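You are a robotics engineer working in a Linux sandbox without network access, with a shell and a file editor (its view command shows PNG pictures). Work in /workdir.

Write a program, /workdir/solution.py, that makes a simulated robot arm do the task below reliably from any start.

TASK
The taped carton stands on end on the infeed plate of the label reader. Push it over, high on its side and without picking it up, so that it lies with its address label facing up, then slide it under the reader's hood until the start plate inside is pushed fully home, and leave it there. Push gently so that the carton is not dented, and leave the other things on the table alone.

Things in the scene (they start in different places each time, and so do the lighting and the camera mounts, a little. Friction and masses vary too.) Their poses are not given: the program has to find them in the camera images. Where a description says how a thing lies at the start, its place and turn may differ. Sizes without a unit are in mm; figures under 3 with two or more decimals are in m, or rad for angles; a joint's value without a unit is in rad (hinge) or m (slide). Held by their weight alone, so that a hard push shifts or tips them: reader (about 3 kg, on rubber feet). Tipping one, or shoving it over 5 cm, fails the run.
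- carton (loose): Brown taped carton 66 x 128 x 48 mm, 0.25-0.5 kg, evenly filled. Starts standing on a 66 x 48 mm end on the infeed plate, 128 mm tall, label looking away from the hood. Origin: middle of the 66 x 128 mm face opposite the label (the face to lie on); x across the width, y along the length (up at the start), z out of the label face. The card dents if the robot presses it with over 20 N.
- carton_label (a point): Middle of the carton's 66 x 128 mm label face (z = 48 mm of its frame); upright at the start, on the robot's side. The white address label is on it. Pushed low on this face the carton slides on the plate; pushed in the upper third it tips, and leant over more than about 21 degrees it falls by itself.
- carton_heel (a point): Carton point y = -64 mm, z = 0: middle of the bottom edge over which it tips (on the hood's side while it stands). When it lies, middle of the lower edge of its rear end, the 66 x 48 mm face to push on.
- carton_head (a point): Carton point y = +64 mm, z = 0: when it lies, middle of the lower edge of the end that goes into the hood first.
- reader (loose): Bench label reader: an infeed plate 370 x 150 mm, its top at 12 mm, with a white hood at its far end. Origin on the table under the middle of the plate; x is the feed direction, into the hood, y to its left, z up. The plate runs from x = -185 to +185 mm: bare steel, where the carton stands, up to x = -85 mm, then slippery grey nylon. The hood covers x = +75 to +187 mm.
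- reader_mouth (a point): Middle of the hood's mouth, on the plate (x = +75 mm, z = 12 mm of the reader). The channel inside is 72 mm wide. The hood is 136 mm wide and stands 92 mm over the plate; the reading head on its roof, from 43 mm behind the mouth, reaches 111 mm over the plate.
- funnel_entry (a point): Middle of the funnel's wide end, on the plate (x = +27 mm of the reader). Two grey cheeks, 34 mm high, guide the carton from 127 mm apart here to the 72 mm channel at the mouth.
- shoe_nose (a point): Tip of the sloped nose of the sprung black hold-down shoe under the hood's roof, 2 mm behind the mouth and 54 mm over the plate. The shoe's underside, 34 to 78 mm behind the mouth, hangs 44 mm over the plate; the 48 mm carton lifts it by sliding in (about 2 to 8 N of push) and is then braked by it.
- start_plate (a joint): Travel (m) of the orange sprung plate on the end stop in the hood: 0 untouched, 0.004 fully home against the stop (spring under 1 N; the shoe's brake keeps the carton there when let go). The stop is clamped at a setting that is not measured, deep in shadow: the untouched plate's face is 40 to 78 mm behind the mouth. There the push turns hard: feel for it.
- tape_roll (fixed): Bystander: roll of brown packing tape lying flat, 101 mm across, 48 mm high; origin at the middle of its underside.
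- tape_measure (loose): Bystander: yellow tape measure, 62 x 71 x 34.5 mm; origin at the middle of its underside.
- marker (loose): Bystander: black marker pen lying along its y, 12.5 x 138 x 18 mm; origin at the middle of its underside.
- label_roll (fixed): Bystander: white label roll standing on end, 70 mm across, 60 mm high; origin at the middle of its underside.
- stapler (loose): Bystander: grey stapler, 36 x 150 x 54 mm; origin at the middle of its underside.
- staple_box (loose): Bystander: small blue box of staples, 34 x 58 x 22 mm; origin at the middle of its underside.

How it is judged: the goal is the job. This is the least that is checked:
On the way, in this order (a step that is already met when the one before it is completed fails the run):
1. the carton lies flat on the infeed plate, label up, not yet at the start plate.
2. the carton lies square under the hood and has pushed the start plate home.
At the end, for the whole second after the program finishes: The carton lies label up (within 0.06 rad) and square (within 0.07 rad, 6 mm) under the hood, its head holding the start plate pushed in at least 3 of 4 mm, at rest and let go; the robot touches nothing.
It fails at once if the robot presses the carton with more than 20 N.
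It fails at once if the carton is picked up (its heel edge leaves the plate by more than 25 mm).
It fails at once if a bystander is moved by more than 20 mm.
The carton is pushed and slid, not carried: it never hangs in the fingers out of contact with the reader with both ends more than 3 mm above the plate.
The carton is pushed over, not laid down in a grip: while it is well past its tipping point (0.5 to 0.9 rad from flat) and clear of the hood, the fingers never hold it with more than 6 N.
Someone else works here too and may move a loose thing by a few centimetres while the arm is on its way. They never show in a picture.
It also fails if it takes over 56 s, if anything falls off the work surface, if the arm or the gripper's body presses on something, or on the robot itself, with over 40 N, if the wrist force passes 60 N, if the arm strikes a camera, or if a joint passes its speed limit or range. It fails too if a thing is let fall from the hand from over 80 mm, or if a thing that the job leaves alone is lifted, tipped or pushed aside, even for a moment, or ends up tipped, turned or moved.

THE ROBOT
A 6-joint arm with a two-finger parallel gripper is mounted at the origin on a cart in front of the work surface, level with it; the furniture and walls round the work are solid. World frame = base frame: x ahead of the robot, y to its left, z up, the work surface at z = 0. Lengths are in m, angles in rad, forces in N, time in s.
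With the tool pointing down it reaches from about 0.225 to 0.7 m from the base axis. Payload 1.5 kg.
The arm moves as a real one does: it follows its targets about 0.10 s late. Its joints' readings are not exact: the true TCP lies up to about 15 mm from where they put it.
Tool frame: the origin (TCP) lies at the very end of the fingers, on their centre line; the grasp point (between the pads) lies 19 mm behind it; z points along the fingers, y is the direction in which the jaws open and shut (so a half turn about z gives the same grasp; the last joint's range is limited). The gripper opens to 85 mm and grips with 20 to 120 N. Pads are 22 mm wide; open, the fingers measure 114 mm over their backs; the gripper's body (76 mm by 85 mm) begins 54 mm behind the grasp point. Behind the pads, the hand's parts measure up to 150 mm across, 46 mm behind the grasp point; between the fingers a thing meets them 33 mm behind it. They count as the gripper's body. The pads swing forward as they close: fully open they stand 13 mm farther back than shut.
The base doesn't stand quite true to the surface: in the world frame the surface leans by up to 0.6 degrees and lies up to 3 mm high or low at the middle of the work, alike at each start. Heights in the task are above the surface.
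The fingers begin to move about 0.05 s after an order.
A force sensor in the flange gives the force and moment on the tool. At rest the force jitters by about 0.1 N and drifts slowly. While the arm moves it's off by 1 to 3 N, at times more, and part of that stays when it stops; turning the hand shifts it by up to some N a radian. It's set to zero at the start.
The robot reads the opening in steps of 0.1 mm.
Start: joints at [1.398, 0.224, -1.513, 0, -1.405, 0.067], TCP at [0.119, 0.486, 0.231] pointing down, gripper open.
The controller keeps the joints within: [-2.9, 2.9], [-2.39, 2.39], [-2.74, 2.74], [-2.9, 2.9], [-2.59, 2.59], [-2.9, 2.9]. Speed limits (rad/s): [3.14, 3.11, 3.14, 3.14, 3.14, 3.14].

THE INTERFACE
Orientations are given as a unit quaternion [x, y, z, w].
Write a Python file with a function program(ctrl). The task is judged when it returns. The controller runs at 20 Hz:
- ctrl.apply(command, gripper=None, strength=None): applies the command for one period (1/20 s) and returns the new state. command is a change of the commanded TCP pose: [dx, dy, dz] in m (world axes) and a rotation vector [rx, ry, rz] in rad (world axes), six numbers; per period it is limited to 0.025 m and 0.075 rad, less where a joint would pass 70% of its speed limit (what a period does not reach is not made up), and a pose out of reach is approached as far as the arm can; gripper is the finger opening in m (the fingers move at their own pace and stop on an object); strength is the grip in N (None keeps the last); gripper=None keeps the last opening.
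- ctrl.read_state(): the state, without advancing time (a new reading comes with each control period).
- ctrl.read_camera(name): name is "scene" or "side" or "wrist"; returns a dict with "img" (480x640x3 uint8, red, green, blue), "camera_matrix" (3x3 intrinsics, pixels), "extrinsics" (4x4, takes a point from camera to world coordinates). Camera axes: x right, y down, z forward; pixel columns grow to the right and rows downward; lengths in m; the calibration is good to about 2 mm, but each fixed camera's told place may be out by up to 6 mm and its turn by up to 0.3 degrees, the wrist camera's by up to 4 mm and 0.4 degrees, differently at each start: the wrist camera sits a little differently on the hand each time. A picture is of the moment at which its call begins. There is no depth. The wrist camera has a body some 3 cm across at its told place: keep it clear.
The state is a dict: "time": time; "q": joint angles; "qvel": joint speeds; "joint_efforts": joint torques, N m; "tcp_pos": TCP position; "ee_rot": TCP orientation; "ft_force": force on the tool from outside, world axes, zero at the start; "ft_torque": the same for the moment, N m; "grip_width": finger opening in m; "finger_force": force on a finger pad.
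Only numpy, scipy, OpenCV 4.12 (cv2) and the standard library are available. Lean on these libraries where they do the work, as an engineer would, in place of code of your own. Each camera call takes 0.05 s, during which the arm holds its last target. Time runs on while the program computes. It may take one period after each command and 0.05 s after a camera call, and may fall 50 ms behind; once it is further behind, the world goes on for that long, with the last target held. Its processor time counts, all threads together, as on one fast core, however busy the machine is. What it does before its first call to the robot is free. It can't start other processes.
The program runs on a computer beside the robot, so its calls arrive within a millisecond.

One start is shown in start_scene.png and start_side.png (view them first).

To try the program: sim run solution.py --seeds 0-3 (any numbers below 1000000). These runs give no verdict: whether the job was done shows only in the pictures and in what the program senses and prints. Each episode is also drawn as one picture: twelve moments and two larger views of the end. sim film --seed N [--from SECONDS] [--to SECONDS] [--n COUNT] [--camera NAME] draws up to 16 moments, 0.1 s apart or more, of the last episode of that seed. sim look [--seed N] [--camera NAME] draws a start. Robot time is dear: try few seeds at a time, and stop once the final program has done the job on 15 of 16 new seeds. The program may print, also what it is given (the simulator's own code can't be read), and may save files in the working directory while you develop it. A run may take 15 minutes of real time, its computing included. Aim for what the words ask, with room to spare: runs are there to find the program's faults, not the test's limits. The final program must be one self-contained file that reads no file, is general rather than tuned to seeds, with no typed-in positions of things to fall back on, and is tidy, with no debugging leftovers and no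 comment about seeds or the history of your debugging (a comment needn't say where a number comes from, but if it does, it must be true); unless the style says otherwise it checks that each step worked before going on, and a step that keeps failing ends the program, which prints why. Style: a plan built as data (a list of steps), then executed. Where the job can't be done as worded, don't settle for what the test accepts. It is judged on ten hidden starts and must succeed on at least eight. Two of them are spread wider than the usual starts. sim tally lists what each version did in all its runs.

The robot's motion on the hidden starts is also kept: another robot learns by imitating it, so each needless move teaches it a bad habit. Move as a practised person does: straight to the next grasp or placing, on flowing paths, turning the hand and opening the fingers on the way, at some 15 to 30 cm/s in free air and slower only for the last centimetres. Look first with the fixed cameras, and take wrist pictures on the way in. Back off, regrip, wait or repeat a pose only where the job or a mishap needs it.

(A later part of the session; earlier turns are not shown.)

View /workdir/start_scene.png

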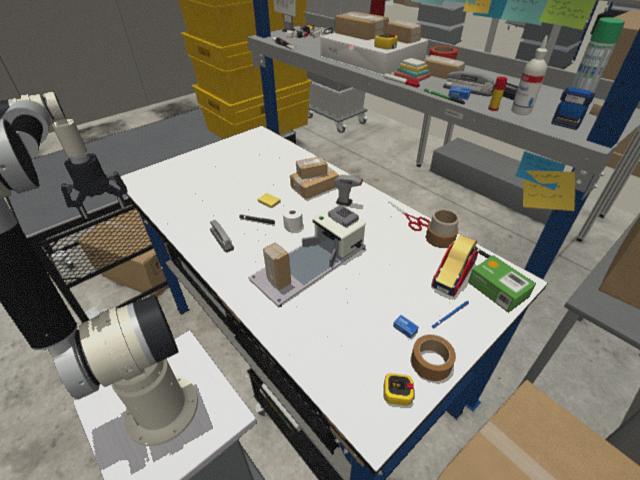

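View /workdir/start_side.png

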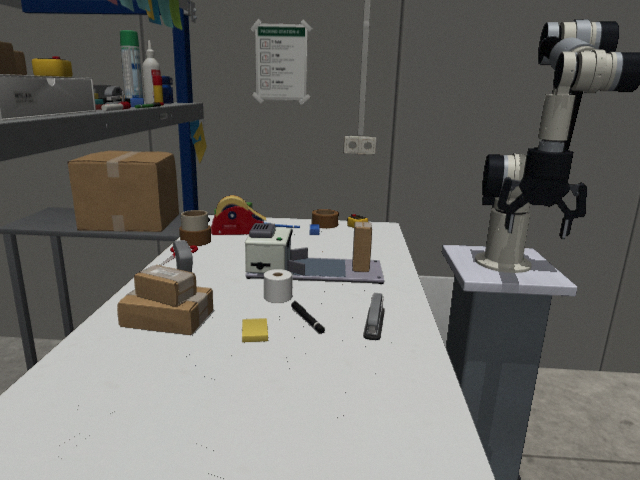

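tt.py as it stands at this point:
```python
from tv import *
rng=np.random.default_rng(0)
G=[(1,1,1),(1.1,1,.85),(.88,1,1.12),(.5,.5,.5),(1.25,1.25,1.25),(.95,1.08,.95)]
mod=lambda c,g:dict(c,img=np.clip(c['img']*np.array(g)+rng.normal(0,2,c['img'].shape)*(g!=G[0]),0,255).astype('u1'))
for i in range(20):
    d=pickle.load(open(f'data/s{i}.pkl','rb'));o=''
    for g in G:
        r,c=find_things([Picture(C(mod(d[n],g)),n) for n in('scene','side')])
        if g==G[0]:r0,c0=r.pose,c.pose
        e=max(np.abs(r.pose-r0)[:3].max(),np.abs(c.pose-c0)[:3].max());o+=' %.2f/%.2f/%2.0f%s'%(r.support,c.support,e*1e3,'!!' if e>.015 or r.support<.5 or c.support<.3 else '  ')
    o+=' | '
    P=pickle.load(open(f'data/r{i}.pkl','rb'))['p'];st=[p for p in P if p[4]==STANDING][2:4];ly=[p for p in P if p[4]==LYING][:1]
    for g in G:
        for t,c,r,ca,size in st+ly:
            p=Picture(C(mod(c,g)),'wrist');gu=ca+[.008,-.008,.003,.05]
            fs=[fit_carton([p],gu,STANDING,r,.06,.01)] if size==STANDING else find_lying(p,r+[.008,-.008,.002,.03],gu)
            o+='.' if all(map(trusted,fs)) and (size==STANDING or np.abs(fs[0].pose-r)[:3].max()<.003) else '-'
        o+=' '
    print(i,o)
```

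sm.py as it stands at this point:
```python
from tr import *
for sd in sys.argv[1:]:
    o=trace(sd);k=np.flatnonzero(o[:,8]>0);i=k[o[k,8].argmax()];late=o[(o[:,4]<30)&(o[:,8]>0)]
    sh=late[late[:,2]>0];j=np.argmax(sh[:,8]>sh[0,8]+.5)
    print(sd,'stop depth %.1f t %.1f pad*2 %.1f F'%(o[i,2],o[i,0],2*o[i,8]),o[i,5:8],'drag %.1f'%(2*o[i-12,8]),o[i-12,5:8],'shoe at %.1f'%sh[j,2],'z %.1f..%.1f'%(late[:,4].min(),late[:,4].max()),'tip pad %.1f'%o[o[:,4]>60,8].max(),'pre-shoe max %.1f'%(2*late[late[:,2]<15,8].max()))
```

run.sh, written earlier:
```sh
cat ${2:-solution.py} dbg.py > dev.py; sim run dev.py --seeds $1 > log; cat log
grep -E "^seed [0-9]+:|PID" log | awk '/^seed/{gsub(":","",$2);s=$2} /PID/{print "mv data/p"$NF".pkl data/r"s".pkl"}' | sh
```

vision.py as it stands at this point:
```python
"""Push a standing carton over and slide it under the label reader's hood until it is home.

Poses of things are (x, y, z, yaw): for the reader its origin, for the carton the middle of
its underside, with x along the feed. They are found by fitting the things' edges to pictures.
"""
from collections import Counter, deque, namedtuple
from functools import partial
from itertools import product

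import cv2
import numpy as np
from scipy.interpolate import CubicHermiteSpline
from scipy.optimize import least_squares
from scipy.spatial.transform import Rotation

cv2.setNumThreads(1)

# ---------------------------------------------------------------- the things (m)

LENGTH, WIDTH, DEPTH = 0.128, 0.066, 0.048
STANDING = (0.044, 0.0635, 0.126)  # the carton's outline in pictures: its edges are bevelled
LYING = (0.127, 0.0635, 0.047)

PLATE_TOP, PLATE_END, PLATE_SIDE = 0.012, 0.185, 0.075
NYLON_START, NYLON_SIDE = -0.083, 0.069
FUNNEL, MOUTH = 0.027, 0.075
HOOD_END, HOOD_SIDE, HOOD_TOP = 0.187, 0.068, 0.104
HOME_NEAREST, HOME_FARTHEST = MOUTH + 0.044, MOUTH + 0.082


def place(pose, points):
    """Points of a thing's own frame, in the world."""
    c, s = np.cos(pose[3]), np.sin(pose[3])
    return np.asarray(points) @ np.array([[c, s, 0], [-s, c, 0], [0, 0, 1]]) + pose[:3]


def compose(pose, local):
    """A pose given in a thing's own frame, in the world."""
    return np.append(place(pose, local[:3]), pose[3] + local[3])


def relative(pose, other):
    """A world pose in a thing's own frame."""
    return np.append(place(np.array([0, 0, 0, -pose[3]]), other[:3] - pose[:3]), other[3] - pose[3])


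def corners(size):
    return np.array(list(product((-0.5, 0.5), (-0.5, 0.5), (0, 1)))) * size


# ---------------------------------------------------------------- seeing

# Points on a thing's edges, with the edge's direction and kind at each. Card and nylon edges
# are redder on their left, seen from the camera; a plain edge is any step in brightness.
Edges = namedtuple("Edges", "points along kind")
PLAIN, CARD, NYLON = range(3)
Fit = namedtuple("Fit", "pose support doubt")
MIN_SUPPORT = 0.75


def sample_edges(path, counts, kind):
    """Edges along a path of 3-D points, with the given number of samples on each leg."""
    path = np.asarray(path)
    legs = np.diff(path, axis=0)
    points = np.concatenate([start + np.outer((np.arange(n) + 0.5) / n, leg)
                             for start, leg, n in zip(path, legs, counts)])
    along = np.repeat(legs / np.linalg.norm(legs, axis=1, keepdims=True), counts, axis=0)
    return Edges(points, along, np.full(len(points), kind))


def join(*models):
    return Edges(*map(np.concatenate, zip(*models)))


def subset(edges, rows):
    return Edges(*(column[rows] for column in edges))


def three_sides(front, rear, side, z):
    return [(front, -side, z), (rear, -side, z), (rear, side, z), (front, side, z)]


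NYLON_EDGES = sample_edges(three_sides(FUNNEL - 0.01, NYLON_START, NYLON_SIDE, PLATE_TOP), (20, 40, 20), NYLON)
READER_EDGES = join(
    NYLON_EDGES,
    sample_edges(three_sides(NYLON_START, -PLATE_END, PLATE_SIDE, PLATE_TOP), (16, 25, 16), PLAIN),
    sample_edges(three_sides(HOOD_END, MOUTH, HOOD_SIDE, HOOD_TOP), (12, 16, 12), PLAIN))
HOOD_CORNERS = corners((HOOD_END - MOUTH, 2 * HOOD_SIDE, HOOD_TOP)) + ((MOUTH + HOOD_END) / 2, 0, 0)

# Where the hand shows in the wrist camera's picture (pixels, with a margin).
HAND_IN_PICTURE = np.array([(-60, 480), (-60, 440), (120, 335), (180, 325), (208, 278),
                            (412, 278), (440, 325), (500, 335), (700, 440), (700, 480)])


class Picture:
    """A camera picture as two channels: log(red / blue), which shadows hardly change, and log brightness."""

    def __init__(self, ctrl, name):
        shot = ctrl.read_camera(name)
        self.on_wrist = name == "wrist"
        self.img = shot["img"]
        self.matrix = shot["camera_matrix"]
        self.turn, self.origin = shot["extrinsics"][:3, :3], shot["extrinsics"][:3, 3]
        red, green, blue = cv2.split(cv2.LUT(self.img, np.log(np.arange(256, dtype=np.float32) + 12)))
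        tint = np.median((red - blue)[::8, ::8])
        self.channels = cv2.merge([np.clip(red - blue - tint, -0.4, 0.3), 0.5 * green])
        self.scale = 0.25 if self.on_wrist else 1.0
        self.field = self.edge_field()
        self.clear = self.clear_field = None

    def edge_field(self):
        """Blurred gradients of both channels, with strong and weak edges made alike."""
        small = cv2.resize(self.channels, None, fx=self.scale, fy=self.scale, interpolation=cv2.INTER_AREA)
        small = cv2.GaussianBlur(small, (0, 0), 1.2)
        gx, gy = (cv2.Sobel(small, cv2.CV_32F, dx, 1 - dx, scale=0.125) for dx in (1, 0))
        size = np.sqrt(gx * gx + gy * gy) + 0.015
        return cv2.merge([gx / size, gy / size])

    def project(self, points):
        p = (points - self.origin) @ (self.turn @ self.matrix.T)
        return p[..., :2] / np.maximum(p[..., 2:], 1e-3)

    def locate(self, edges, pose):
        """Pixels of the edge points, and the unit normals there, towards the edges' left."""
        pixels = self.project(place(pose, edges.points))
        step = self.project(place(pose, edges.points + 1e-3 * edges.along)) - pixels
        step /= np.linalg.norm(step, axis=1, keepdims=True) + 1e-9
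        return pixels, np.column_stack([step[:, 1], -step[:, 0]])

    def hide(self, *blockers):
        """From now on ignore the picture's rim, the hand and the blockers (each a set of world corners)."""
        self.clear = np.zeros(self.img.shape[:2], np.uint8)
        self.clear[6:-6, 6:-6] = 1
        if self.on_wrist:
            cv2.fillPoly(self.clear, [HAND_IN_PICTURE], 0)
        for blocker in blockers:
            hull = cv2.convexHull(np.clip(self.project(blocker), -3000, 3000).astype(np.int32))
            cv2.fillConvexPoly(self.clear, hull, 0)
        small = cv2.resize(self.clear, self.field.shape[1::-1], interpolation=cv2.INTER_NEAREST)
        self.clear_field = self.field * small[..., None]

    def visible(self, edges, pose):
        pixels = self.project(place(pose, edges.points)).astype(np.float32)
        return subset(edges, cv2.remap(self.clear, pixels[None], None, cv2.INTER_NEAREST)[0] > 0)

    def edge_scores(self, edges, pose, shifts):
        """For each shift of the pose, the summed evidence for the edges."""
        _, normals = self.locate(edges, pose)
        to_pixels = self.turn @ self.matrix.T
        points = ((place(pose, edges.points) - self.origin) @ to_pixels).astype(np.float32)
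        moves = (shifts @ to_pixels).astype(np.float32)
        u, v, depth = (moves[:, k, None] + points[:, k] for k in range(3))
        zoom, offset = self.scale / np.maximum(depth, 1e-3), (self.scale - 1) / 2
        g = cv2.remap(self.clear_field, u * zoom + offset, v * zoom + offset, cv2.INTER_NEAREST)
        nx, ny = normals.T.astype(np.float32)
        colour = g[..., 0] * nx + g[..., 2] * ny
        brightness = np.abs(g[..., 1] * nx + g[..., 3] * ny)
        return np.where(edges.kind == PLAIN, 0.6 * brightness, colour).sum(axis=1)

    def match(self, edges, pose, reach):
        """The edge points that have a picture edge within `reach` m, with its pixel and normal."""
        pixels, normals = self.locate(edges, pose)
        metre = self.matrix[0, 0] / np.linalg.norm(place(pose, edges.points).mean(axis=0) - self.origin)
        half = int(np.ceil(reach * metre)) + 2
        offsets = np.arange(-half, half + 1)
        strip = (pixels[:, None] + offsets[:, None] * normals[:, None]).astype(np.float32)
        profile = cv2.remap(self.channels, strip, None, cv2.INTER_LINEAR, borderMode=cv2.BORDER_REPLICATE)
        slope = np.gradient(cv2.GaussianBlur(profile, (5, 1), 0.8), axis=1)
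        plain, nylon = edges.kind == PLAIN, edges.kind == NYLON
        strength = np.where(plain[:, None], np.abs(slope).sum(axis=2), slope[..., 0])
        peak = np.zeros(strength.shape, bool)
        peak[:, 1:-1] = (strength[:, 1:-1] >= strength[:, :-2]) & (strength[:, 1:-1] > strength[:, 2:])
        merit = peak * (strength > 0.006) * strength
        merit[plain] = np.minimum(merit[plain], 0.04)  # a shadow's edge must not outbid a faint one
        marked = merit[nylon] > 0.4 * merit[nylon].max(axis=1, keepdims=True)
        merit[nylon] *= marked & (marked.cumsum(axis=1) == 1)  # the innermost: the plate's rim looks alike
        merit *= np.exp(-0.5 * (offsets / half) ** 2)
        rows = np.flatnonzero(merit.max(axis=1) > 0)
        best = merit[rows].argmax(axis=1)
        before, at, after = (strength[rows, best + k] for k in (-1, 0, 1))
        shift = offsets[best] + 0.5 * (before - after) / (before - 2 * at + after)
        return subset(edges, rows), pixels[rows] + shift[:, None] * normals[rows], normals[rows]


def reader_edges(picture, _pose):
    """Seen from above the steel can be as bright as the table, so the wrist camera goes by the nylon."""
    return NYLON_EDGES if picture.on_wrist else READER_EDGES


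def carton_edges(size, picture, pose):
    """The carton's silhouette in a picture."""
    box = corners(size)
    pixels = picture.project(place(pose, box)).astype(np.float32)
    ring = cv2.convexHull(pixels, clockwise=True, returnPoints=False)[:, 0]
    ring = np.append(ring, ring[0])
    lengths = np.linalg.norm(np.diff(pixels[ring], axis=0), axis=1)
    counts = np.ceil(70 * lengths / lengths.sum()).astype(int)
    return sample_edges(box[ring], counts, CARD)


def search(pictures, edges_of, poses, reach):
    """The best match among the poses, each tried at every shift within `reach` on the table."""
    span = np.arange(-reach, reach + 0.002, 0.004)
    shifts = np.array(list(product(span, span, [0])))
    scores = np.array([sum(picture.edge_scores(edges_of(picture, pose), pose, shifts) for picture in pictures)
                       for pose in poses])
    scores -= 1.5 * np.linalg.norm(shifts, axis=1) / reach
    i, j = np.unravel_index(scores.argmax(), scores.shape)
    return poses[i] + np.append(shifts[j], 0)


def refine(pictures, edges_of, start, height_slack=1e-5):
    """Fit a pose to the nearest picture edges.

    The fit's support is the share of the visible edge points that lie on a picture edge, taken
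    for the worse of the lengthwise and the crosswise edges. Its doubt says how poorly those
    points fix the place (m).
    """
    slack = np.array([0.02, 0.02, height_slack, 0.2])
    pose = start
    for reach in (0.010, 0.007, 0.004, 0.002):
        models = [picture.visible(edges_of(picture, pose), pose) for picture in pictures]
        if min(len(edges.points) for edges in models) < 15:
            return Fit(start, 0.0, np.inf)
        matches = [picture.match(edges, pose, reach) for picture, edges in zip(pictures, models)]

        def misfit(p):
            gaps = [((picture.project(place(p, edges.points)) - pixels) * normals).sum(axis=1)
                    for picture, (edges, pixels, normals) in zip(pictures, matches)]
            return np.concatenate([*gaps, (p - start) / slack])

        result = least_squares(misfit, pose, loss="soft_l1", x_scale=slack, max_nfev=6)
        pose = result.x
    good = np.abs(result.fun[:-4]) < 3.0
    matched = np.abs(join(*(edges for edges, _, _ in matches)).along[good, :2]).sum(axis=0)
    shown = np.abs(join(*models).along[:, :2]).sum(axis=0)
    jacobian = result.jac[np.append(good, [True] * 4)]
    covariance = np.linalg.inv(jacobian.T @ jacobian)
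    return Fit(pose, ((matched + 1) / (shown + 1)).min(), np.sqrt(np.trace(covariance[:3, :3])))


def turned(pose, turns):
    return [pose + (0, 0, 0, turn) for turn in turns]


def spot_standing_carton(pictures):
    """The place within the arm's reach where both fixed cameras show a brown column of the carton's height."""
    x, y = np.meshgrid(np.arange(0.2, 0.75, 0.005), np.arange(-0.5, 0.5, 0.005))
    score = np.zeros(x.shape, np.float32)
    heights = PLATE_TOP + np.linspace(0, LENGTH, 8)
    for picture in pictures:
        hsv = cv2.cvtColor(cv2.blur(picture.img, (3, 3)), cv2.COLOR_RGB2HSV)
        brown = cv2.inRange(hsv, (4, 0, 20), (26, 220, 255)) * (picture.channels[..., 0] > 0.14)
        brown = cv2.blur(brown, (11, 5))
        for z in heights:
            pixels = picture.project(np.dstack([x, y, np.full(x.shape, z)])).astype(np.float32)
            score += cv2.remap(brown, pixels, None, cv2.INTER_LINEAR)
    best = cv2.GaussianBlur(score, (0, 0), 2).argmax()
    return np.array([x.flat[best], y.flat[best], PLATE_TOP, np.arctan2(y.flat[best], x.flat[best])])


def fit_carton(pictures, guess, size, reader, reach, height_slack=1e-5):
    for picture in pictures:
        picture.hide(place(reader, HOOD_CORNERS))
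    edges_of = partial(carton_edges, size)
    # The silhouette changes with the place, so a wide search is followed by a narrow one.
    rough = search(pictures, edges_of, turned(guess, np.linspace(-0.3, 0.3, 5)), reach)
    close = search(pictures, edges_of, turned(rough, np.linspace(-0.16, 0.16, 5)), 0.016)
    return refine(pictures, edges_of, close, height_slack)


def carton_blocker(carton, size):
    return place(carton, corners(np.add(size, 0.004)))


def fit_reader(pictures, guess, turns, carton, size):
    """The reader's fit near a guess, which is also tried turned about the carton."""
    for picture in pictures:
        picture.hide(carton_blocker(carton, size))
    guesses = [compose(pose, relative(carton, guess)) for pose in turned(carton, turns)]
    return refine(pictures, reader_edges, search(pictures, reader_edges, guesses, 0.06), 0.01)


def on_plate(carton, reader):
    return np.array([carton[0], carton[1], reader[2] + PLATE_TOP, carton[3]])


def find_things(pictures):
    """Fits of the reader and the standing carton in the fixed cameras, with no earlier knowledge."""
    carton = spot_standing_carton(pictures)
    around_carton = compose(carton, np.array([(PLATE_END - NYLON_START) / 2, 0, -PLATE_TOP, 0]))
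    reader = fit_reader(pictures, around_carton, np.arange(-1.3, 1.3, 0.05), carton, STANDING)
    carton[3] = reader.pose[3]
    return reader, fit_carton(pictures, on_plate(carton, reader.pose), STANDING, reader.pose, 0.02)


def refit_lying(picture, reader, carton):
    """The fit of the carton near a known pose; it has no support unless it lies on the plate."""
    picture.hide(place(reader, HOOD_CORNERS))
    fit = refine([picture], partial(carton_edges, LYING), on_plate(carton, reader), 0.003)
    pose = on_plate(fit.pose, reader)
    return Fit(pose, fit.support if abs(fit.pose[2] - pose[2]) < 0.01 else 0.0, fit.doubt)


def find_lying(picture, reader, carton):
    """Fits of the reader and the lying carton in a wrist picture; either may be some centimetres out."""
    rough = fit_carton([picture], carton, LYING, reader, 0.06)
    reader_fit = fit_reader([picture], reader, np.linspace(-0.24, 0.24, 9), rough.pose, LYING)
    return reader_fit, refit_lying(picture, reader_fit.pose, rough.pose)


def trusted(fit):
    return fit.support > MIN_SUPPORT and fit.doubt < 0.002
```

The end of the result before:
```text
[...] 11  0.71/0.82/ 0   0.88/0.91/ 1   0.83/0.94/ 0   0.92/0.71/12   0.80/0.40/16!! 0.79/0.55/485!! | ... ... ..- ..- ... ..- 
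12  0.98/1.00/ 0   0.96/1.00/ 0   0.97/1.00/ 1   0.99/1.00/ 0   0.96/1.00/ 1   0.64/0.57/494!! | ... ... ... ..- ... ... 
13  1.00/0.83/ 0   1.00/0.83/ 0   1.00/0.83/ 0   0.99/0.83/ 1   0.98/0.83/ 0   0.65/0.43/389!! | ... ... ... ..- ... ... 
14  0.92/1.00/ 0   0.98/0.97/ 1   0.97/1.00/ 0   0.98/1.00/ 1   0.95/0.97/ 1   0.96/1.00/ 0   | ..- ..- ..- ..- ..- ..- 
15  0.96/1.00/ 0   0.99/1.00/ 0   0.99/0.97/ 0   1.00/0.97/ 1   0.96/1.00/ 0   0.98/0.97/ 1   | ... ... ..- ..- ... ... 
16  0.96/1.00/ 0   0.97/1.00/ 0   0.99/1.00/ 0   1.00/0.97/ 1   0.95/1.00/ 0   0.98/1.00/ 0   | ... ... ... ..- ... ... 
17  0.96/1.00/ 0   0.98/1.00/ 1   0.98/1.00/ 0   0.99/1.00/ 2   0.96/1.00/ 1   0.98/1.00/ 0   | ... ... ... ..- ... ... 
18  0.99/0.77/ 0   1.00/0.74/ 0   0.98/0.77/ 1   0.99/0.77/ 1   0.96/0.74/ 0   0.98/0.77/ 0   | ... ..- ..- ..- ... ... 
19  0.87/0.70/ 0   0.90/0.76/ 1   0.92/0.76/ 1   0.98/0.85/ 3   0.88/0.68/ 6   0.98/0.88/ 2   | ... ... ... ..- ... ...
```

```bash
cd /workdir; python3 - <<'E'
s=open('vision.py').read()
a=s.index('        self.img = shot["img"]');b=s.index("        self.scale = 0.25")
s=s[:a]+'''        self.matrix = shot["camera_matrix"]
        self.turn, self.origin = shot["extrinsics"][:3, :3], shot["extrinsics"][:3, 3]
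        img = shot["img"].astype(np.float32)
        if self.on_wrist:
            img = cv2.GaussianBlur(img, (0, 0), 1.5)
        sample = img[::8, ::8].reshape(-1, 3) + 1
        tint = np.median(sample / sample[:, 1:2], axis=0)  # most of what is in view is white or grey
        self.img = cv2.transform(img, np.diag(1 / tint))
        red, green, blue = cv2.split(cv2.log(self.img + 12))
        self.channels = cv2.merge([np.clip(red - blue, -0.4, 0.3), 0.5 * green])
'''+s[b:]
s=s.replace("(strength > 0.006)","(strength > 0.004)")
a=s.index("        hsv = cv2.cvt");b=s.index("        for z in heights")
s=s[:a]+'''        hsv = cv2.cvtColor(cv2.blur(picture.img, (3, 3)), cv2.COLOR_RGB2HSV)
        brown = cv2.inRange(hsv, (12, 0.15, 20), (48, 0.85, 400)).astype(np.float32)
        narrow = cv2.blur(brown, (11, 5)) - 0.5 * cv2.blur(brown, (51, 5))  # unlike a wide parcel
'''+s[b:].replace("cv2.remap(brown,","cv2.remap(narrow,")
open('vision.py','w').write(s)
E
OMP_NUM_THREADS=1 OPENBLAS_NUM_THREADS=1 python3 tt.py
```

```text
0  0.99/0.93/ 0   0.99/0.93/ 0   1.00/0.93/ 0   0.99/0.93/ 0   0.97/0.90/ 0   0.99/0.93/ 0   | .. .. .. .. .. .. 
1  0.99/0.94/ 0   0.99/0.94/ 0   0.99/0.94/ 0   1.00/0.91/ 0   0.97/0.94/ 0   0.99/0.97/ 0   | .. .. .. .. .. .. 
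2  0.99/1.00/ 0   0.99/1.00/ 1   0.99/1.00/ 1   1.00/1.00/ 1   0.98/1.00/ 0   0.99/1.00/ 0   | ... ... ... -.. ... ... 
3  0.99/1.00/ 0   0.99/1.00/ 1   0.99/1.00/ 0   0.99/1.00/ 0   0.95/1.00/ 1   0.99/1.00/ 0   | ... ... ... ... ... ... 
4  0.99/0.83/ 0   0.98/0.83/ 0   1.00/0.86/ 1   1.00/0.86/ 1   0.99/0.86/ 1   1.00/0.86/ 1   | ... ... ... ... ... ... 
5  0.98/1.00/ 0   0.99/1.00/ 0   0.99/1.00/ 0   1.00/1.00/ 1   0.98/1.00/ 0   1.00/1.00/ 0   | ... ... ... ... ... ... 
6  0.99/0.97/ 0   1.00/0.97/ 0   0.99/0.97/ 0   0.98/1.00/ 0   0.95/0.97/ 1   0.99/0.97/ 1   | ... ... -.. ... ... ... 
7  0.99/1.00/ 0   0.99/1.00/ 0   0.99/1.00/ 0   1.00/0.97/ 0   0.97/1.00/ 1   0.99/1.00/ 1   | ... ... ... ... ... ... 
8  0.98/0.84/ 0   0.98/0.91/ 0   0.98/0.78/ 0   0.98/0.91/ 1   0.90/0.81/ 0   0.98/0.91/ 1   | ... ... ... ... ... ... 
9  0.99/1.00/ 0   1.00/1.00/ 0   0.99/1.00/ 0   1.00/1.00/ 0   0.96/1.00/ 0   0.99/1.00/ 0   | ... ... ... ... ... ... 
10  0.99/1.00/ 0   0.99/1.00/ 0   0.97/1.00/ 1   0.99/1.00/ 1   0.97/1.00/ 3   0.99/1.00/ 1   | ... ... ... ... ... ... 
11  0.87/0.85/ 0   0.91/0.94/18!! 0.89/0.91/18!! 0.94/0.71/21!! 0.83/0.88/19!! 0.86/0.88/18!! | ... ... ... ... ... ... 
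12  0.99/1.00/ 0   0.98/1.00/ 0   0.99/1.00/ 0   1.00/1.00/ 0   0.96/1.00/ 1   0.99/1.00/ 0   | ... ... ... ... ... ... 
13  1.00/0.83/ 0   0.99/0.83/ 0   1.00/0.83/ 0   0.99/0.83/ 1   0.99/0.83/ 0   1.00/0.83/ 0   | ... ... ... ... ... ... 
14  0.95/1.00/ 0   0.96/0.97/ 0   0.95/1.00/ 0   0.96/1.00/ 0   0.96/0.97/ 0   0.95/1.00/ 0   | ..- ..- ..- ..- ..- ..- 
15  0.97/1.00/ 0   0.99/1.00/ 0   0.99/1.00/ 0   1.00/0.97/ 1   0.96/1.00/ 0   0.99/0.97/ 0   | ... ... ... ... ... ... 
16  0.97/1.00/ 0   0.98/1.00/ 1   0.99/1.00/ 0   1.00/0.97/ 1   0.95/1.00/ 0   0.98/1.00/ 0   | ... ... ... ... ... ... 
17  0.98/1.00/ 0   0.98/1.00/ 0   0.98/1.00/ 0   0.99/0.97/ 1   0.96/1.00/ 0   0.99/1.00/ 0   | ... ... ... ... ... ... 
18  0.99/0.77/ 0   1.00/0.74/ 0   0.99/0.77/ 0   0.99/0.80/ 0   0.96/0.74/ 0   0.98/0.77/ 1   | ... ... ... ... ... ... 
19  0.86/0.70/ 0   0.92/0.79/ 1   0.92/0.82/ 0   0.96/0.88/ 2   0.90/0.76/ 5   0.96/0.85/ 1   | ... ... ... ... ... ...
```

```bash
cd /workdir; cat vision.py motion.py > solution.py; (cat solution.py; sed -n '/^_st,_db/,$p' inj.py) > inj2.py
sh run.sh 12 inj2.py; python3 sm.py 12; python3 - <<'E'
import pickle,numpy as np
np.set_printoptions(precision=3,suppress=True,linewidth=200)
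L=pickle.load(open('data/r12.pkl','rb'))['s'];t=np.array([s[0]['time'] for s in L]);p=np.array([s[0]['tcp_pos'] for s in L])
v=np.linalg.norm(np.diff(p,axis=0),axis=1)/np.diff(t);print((v[:120]*100).round().astype(int))
E
sim run solution.py --seeds 100-107
```

```text
seed 12: ran (21.82 s, 0.22 s of it while the program computed)
  peaks (forces smoothed over 0.04 s; joint_speed as a share of its limit): {'wrist_N': 14.21, 'joint_speed': 0.32}
  printed:
    Could not slide it under the hood: the carton jammed on its way into the hood.
    The push rose from 5.7 to 11.4 N, 46 mm behind the mouth.
    The carton lies under the hood with the start plate home.
    PID 2358
seed 12 drawn, picture: /workdir/pics/film_54_12.png
1 run
12 stop depth 1.8 t 7.0 pad*2 12.0 F [11.52  0.71  8.78] drag 2.6 [ 2.34 -0.44  2.79] shoe at 1.6 z 22.5..23.6 tip pad 0.8 pre-shoe max 12.0
[ 0  1  3  5  8 10 11 12 14 15 16 18 19 20 20 21 22 22 23 23 23 24 24 19 24 24 23 17 20 19 16 13 16 15 13 10 11 11 11 10 10  9  9  8  8  8  9  9  9  8  8  8  8  7  7  7  7  6  5  4  4  3  2  1  0  0
  0  1  5  9 10  9  9  9  9  8  7 11 13 13  9 10 11 10  7  8  8  8  5  6  8  8  8  7  5  5  6  6  6  5  6  7  6  5  6  6  5  3  3  3  2  1  2  2  1  1  2  2  1  1]
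seed 100: ran (15.98 s, 0.23 s of it while the program computed)
  peaks (forces smoothed over 0.04 s; joint_speed as a share of its limit): {'wrist_N': 12.81, 'joint_speed': 0.26}
  printed:
    The push rose from 4.6 to 10.6 N, 86 mm behind the mouth.
    The carton lies under the hood with the start plate home.
seed 101: ran (15.89 s, 0.24 s of it while the program computed)
  peaks (forces smoothed over 0.04 s; joint_speed as a share of its limit): {'wrist_N': 11.99, 'joint_speed': 0.3}
  printed:
    The push rose from 4.6 to 9.3 N, 78 mm behind the mouth.
    The carton lies under the hood with the start plate home.
seed 102: ran (12.4 s, 0.2 s of it while the program computed)
  peaks (forces smoothed over 0.04 s; joint_speed as a share of its limit): {'wrist_N': 12.46, 'joint_speed': 0.19}
  printed:
    The push rose from 4.4 to 11.1 N, 48 mm behind the mouth.
    The carton lies under the hood with the start plate home.
seed 103: ran (15.12 s, 0.22 s of it while the program computed)
  peaks (forces smoothed over 0.04 s; joint_speed as a share of its limit): {'wrist_N': 11.78, 'joint_speed': 0.42}
  printed:
    The push rose from 4.6 to 10.4 N, 66 mm behind the mouth.
    The carton lies under the hood with the start plate home.
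seed 104: ran (13.09 s, 0.19 s of it while the program computed)
  peaks (forces smoothed over 0.04 s; joint_speed as a share of its limit): {'wrist_N': 10.9, 'joint_speed': 0.23}
  printed:
    The push rose from 4.2 to 10.2 N, 50 mm behind the mouth.
    The carton lies under the hood with the start plate home.
seed 105: ran (14.32 s, 0.22 s of it while the program computed)
  peaks (forces smoothed over 0.04 s; joint_speed as a share of its limit): {'wrist_N': 12.89, 'joint_speed': 0.2}
  printed:
    The push rose from 4.3 to 10.5 N, 67 mm behind the mouth.
    The carton lies under the hood with the start plate home.
seed 106: ran (13.2 s, 0.2 s of it while the program computed)
  peaks (forces smoothed over 0.04 s; joint_speed as a share of its limit): {'wrist_N': 10.31, 'joint_speed': 0.29}
  printed:
    The push rose from 3.9 to 9.2 N, 49 mm behind the mouth.
    The carton lies under the hood with the start plate home.
seed 107: ran (13.69 s, 0.19 s of it while the program computed)
  peaks (forces smoothed over 0.04 s; joint_speed as a share of its limit): {'wrist_N': 12.02, 'joint_speed': 0.31}
  printed:
    The push rose from 4.6 to 10.9 N, 54 mm behind the mouth.
    The carton lies under the hood with the start plate home.
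seed 100 drawn, picture: /workdir/pics/film_62_100.png
seed 101 drawn, picture: /workdir/pics/film_62_101.png
seed 102 drawn, picture: /workdir/pics/film_62_102.png
seed 103 drawn, picture: /workdir/pics/film_62_103.png
seed 104 drawn, picture: /workdir/pics/film_62_104.png
seed 105 drawn, picture: /workdir/pics/film_62_105.png
seed 106 drawn, picture: /workdir/pics/film_62_106.png
seed 107 drawn, picture: /workdir/pics/film_62_107.png
8 run
```

```bash
cd /workdir; sim run solution.py --seeds 108-115 | grep -v drawn; python3 - <<'E'
import cv2,glob,numpy as np
ts=[]
for s in range(100,116):
    im=cv2.imread(sorted(glob.glob(f'pics/film_*_{s}.png'))[-1]);t=np.hstack([im[675:975,150:450],cv2.resize(im[830:1000,790:960],(200,200))[:, :].repeat(1,0) if 0 else cv2.resize(im[840:990,780:980],(200,150)).copy()[np.clip(np.arange(300)-75,0,149)]])
    cv2.putText(t,str(s),(5,290),0,.7,(0,0,255),2);ts.append(t)
cv2.imwrite('a.png',np.vstack([np.hstack(ts[k:k+4]) for k in range(0,16,4)]))
E
sim film --seed 103 --from 2.5 --to 8.5 --n 16 --camera side; sim tally
```

View /workdir/a.png

```text
seed 108: ran (15.18 s, 0.23 s of it while the program computed)
  peaks (forces smoothed over 0.04 s; joint_speed as a share of its limit): {'wrist_N': 12.67, 'joint_speed': 0.29}
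  printed:
    The push rose from 4.1 to 10.2 N, 68 mm behind the mouth.
    The carton lies under the hood with the start plate home.
seed 109: ran (16.0 s, 0.2 s of it while the program computed)
  peaks (forces smoothed over 0.04 s; joint_speed as a share of its limit): {'wrist_N': 12.68, 'joint_speed': 0.22}
  printed:
    The push rose from 5.6 to 11.2 N, 82 mm behind the mouth.
    The carton lies under the hood with the start plate home.
seed 110: ran (14.72 s, 0.22 s of it while the program computed)
  peaks (forces smoothed over 0.04 s; joint_speed as a share of its limit): {'wrist_N': 12.08, 'joint_speed': 0.24}
  printed:
    The push rose from 4.5 to 10.5 N, 68 mm behind the mouth.
    The carton lies under the hood with the start plate home.
seed 111: ran (14.18 s, 0.23 s of it while the program computed)
  peaks (forces smoothed over 0.04 s; joint_speed as a share of its limit): {'wrist_N': 11.98, 'joint_speed': 0.34}
  printed:
    The push rose from 3.5 to 9.5 N, 60 mm behind the mouth.
    The carton lies under the hood with the start plate home.
seed 112: ran (12.36 s, 0.21 s of it while the program computed)
  peaks (forces smoothed over 0.04 s; joint_speed as a share of its limit): {'wrist_N': 12.88, 'joint_speed': 0.31}
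  printed:
    The push rose from 4.6 to 11.4 N, 48 mm behind the mouth.
    The carton lies under the hood with the start plate home.
seed 113: ran (13.89 s, 0.19 s of it while the program computed)
  peaks (forces smoothed over 0.04 s; joint_speed as a share of its limit): {'wrist_N': 11.83, 'joint_speed': 0.25}
  printed:
    The push rose from 4.1 to 10.0 N, 61 mm behind the mouth.
    The carton lies under the hood with the start plate home.
seed 114: ran (13.23 s, 0.18 s of it while the program computed)
  peaks (forces smoothed over 0.04 s; joint_speed as a share of its limit): {'wrist_N': 10.7, 'joint_speed': 0.29}
  printed:
    The push rose from 3.7 to 9.8 N, 52 mm behind the mouth.
    The carton lies under the hood with the start plate home.
seed 115: ran (12.94 s, 0.19 s of it while the program computed)
  peaks (forces smoothed over 0.04 s; joint_speed as a share of its limit): {'wrist_N': 10.76, 'joint_speed': 0.28}
  printed:
    The push rose from 3.8 to 9.7 N, 48 mm behind the mouth.
    The carton lies under the hood with the start plate home.
8 run
picture: /workdir/pics/part_1_103.png
version 1, grab.py: 2 runs, on seeds 0-1; peak wrist force 0 N, highest fall 0 mm, largest shift of a thing to be left alone 0 mm
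version 2, grab.py: 20 runs, on seeds 0-19; peak wrist force 0 N, highest fall 0 mm, largest shift of a thing to be left alone 0 mm
version 3, t1.py: 1 runs, on seeds 7; peak wrist force 2 N, highest fall 15 mm, largest shift of a thing to be left alone 0 mm
version 4, dev.py: 2 runs, on seeds 0-1; peak wrist force 22 N, highest fall 18 mm, largest shift of a thing to be left alone 0 mm
version 5, dev.py: 6 runs, on seeds 2-7; peak wrist force 13 N, highest fall 21 mm, largest shift of a thing to be left alone 0 mm
version 6, dev.py: 12 runs, on seeds 8-19; peak wrist force 28 N, highest fall 21 mm, largest shift of a thing to be left alone 0 mm
version 7, dev.py: 4 runs, on seeds 9,11-12,15; peak wrist force 14 N, highest fall 20 mm, largest shift of a thing to be left alone 0 mm
version 8, dev.py: 2 runs, on seeds 9,14; peak wrist force 14 N, highest fall 20 mm, largest shift of a thing to be left alone 0 mm
version 9, dev.py: 2 runs, on seeds 9,12; peak wrist force 22 N, highest fall 20 mm, largest shift of a thing to be left alone 0 mm
version 10, dev.py: 2 runs, on seeds 9,12; peak wrist force 14 N, highest fall 20 mm, largest shift of a thing to be left alone 0 mm
version 11, dev.py: 1 runs, on seeds 12; peak wrist force 14 N, highest fall 22 mm, largest shift of a thing to be left alone 0 mm
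version 12, solution.py as it stands: 16 runs, on seeds 100-115; peak wrist force 13 N, highest fall 22 mm, largest shift of a thing to be left alone 0 mm
```

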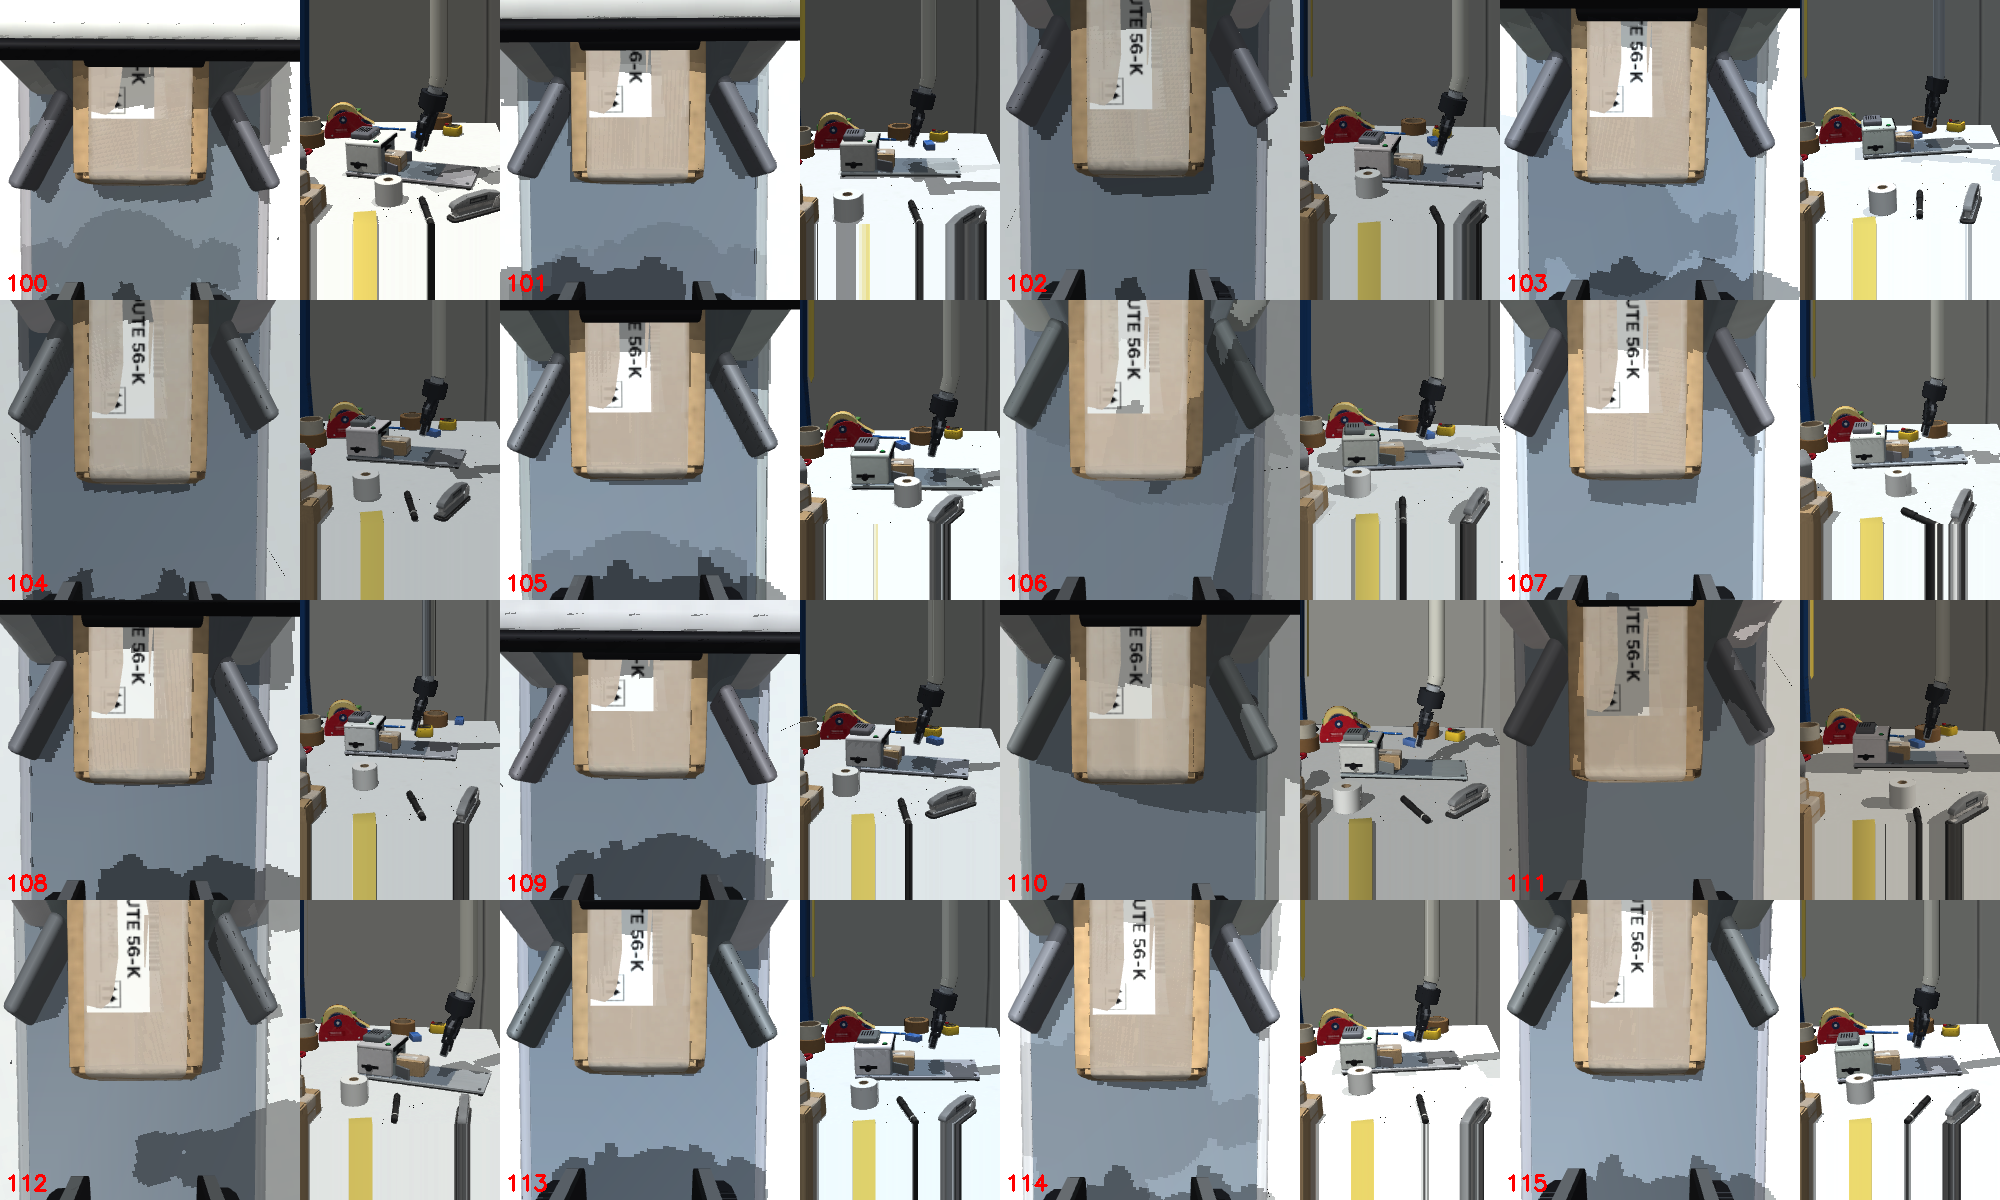

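View /workdir/pics/part_1_103.png

```bash
cd /workdir; grep -nE "dbg|seed|open\(|pickle" solution.py; python3 - <<'E'
import re,collections
s=open('solution.py').read();c=collections.Counter(re.findall(r'\w+',s))
print([n for n in re.findall(r'def (\w+)',s)+re.findall(r'\b[A-Z_]{4,}\b',s) if c[n]==1], max(map(len,s.splitlines())),len(s.splitlines()))
E
sed -n '/- moving/,/def pursue/p' solution.py; sed -n '/def confirm/,$p' solution.py
```

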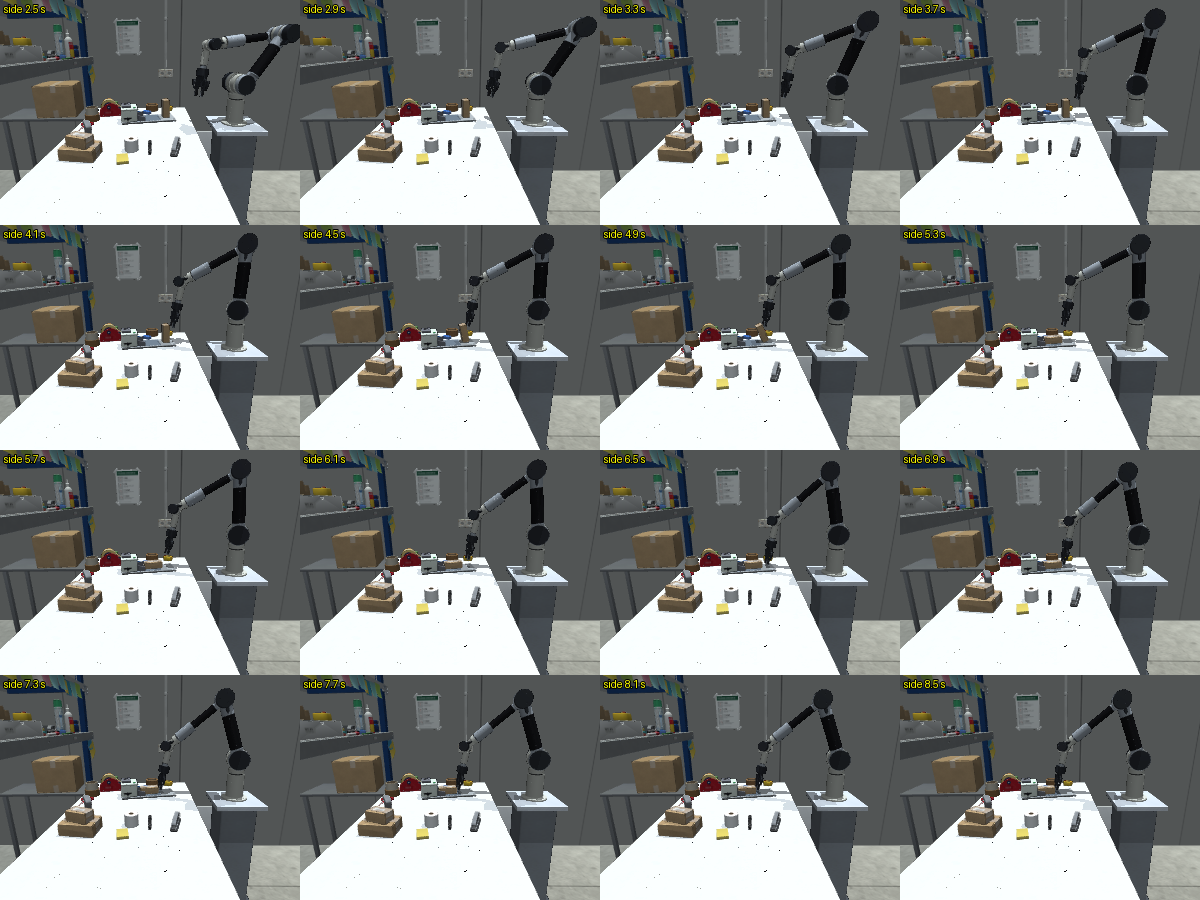

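```text
['program', 'INTER_AREA', 'BORDER_REPLICATE'] 116 709
# ---------------------------------------------------------------- moving

PERIOD = 0.05
TILT = 0.26         # the fingers lean forward, which keeps the hand and its camera back from the hood
OPENING = 0.044     # two fingertips this far apart push the carton without letting it swing
PAD_HALF = 0.011
LOOK_INTERVAL = 0.2
FRESH = 0.4         # s that a sighting counts for
CORRECTION = 0.8    # m/s2 spent on following a goal that has moved
VERTICAL_GIVE = 0.0002  # m/s per N
STILL = np.zeros(5)


def hand_rotation(hand):
    return Rotation.from_euler("xyz", [np.pi, -hand[4], hand[3]])


def tcp_of(hand):
    return hand[:3] - hand_rotation(hand).apply([PAD_HALF, 0, 0])


def hand_at(pose, x, z):
    """The hand square to a pose, with its nose at (x, 0, z) of the pose's frame."""
    return np.append(compose(pose, np.array([x, 0, z, 0])), TILT)


def heading(pose, forward, up=0.0):
    """A hand velocity along a pose's x axis and upward."""
    return np.array([forward * np.cos(pose[3]), forward * np.sin(pose[3]), up, 0, 0])


class Arm:
    """Moves the hand, (x, y, z, yaw, tilt) of its nose: the front edge of the fingertips."""

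    def __init__(self, ctrl):
        self.ctrl = ctrl
        self.state = ctrl.read_state()
        self.tcp = np.array(self.state["tcp_pos"])
        self.rotation = Rotation.from_quat(self.state["ee_rot"])
        self.hand = self.measured
        self.velocity = STILL
        self.forces = deque([np.zeros(3)], maxlen=8)
        self.force_zero = np.zeros(3)
        self.opening = OPENING
        self.lift = 0.0
        self.owed = 0.0

    @property
    def time(self):
        return self.state["time"]

    @property
    def measured(self):
        """The hand's pose by the joints' readings."""
        ahead = Rotation.from_quat(self.state["ee_rot"]).apply([1, 0, 0])
        return np.append(self.state["tcp_pos"] + PAD_HALF * ahead,
                         [np.arctan2(ahead[1], ahead[0]), np.arcsin(ahead[2])])

    @property
    def force(self):
        return self.forces[-1] - self.force_zero

    def recent_force(self, first, last=None):
        """The median force over a slice of the latest readings."""
        return np.median(list(self.forces)[first:last], axis=0) - self.force_zero

    def zero_force(self):
        self.force_zero = self.force_zero + self.recent_force(-5)

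    def give_vertically(self):
        """Under a push the arm bends so that the fingertips bear down as well: take that load off."""
        load = self.force[2] - np.clip(self.force[2], -0.5, 1.0)
        self.lift = np.clip(self.lift + VERTICAL_GIVE * load * PERIOD, -0.003, 0.003)

    def send(self, hand, velocity):
        """Command a hand pose for one period, within the controller's step limits."""
        self.hand, self.velocity = hand, velocity
        move = tcp_of(hand) + (0, 0, self.lift) - self.tcp
        turn = (hand_rotation(hand) * self.rotation.inv()).as_rotvec()
        move *= min(1, 0.024 / (np.linalg.norm(move) + 1e-12))
        turn *= min(1, 0.072 / (np.linalg.norm(turn) + 1e-12))
        self.tcp = self.tcp + move
        self.rotation = Rotation.from_rotvec(turn) * self.rotation
        self.state = self.ctrl.apply(np.append(move, turn), gripper=self.opening, strength=20)
        self.forces.append(np.array(self.state["ft_force"]))

    def step_time(self, looking):
        """The time that the next command covers: a picture's period is made up just before and after it."""
        step = PERIOD + self.owed + looking * PERIOD / 2
        self.owed = looking * PERIOD / 2
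        return step

    def hold(self, duration):
        for _ in range(round(duration / PERIOD)):
            self.send(self.hand, STILL)

    def brake(self):
        self.glide(self.hand + 0.1 * self.velocity, STILL, 0.2)

    def glide(self, end, end_velocity, duration):
        """Move on a cubic curve to a hand pose."""
        self.pursue(lambda: (end, end_velocity), duration)

    def pursue(self, goal, duration, look=None, first_look=0.0):
    def confirm(self):
        self.look_close()
        if not self.in_sight(self.look_close):
            return "the wrist camera does not show the carton where it was pushed"
        x, y, _, yaw = relative(self.reader, self.carton)
        if abs(y) > 0.006 or abs(yaw) > 0.06:
            return "the carton does not lie square under the hood"
        if x + LENGTH / 2 < HOME_NEAREST - 0.004:
            return "the carton lies short of the start plate"


# ---------------------------------------------------------------- the plan

# After a failed action: run `recover`, then go on from the step whose action is `resume` (None: stop).
Step = namedtuple("Step", "name action recover resume")

PLAN = [
    Step("find the reader and the carton", Job.survey, None, Job.survey),
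    Step("reach behind the carton's top", Job.reach, None, Job.survey),
    Step("push the carton over", Job.tip, None, Job.reach),
    Step("get behind its heel", Job.get_behind, None, Job.get_behind),
    Step("slide it under the hood", Job.feed, Job.draw_back, Job.get_behind),
    Step("press the start plate home", Job.press_home, Job.withdraw, None),
    Step("let go", Job.withdraw, None, None),
    Step("confirm that it lies home", Job.confirm, None, Job.confirm),
]
TRIES = 3


def program(ctrl):
    job = Job(ctrl)
    failures = Counter()
    index = 0
    while index < len(PLAN):
        step = PLAN[index]
        problem = step.action(job)
        if problem is None:
            index += 1
            continue
        print(f"Could not {step.name}: {problem}.")
        if step.recover is not None:
            step.recover(job)
        failures[step] += 1
        if step.resume is None or failures[step] == TRIES:
            print(f"Giving up after try {failures[step]}.")
            return
        index = [other.action for other in PLAN].index(step.resume)
    print("The carton lies under the hood with the start plate home.")
```

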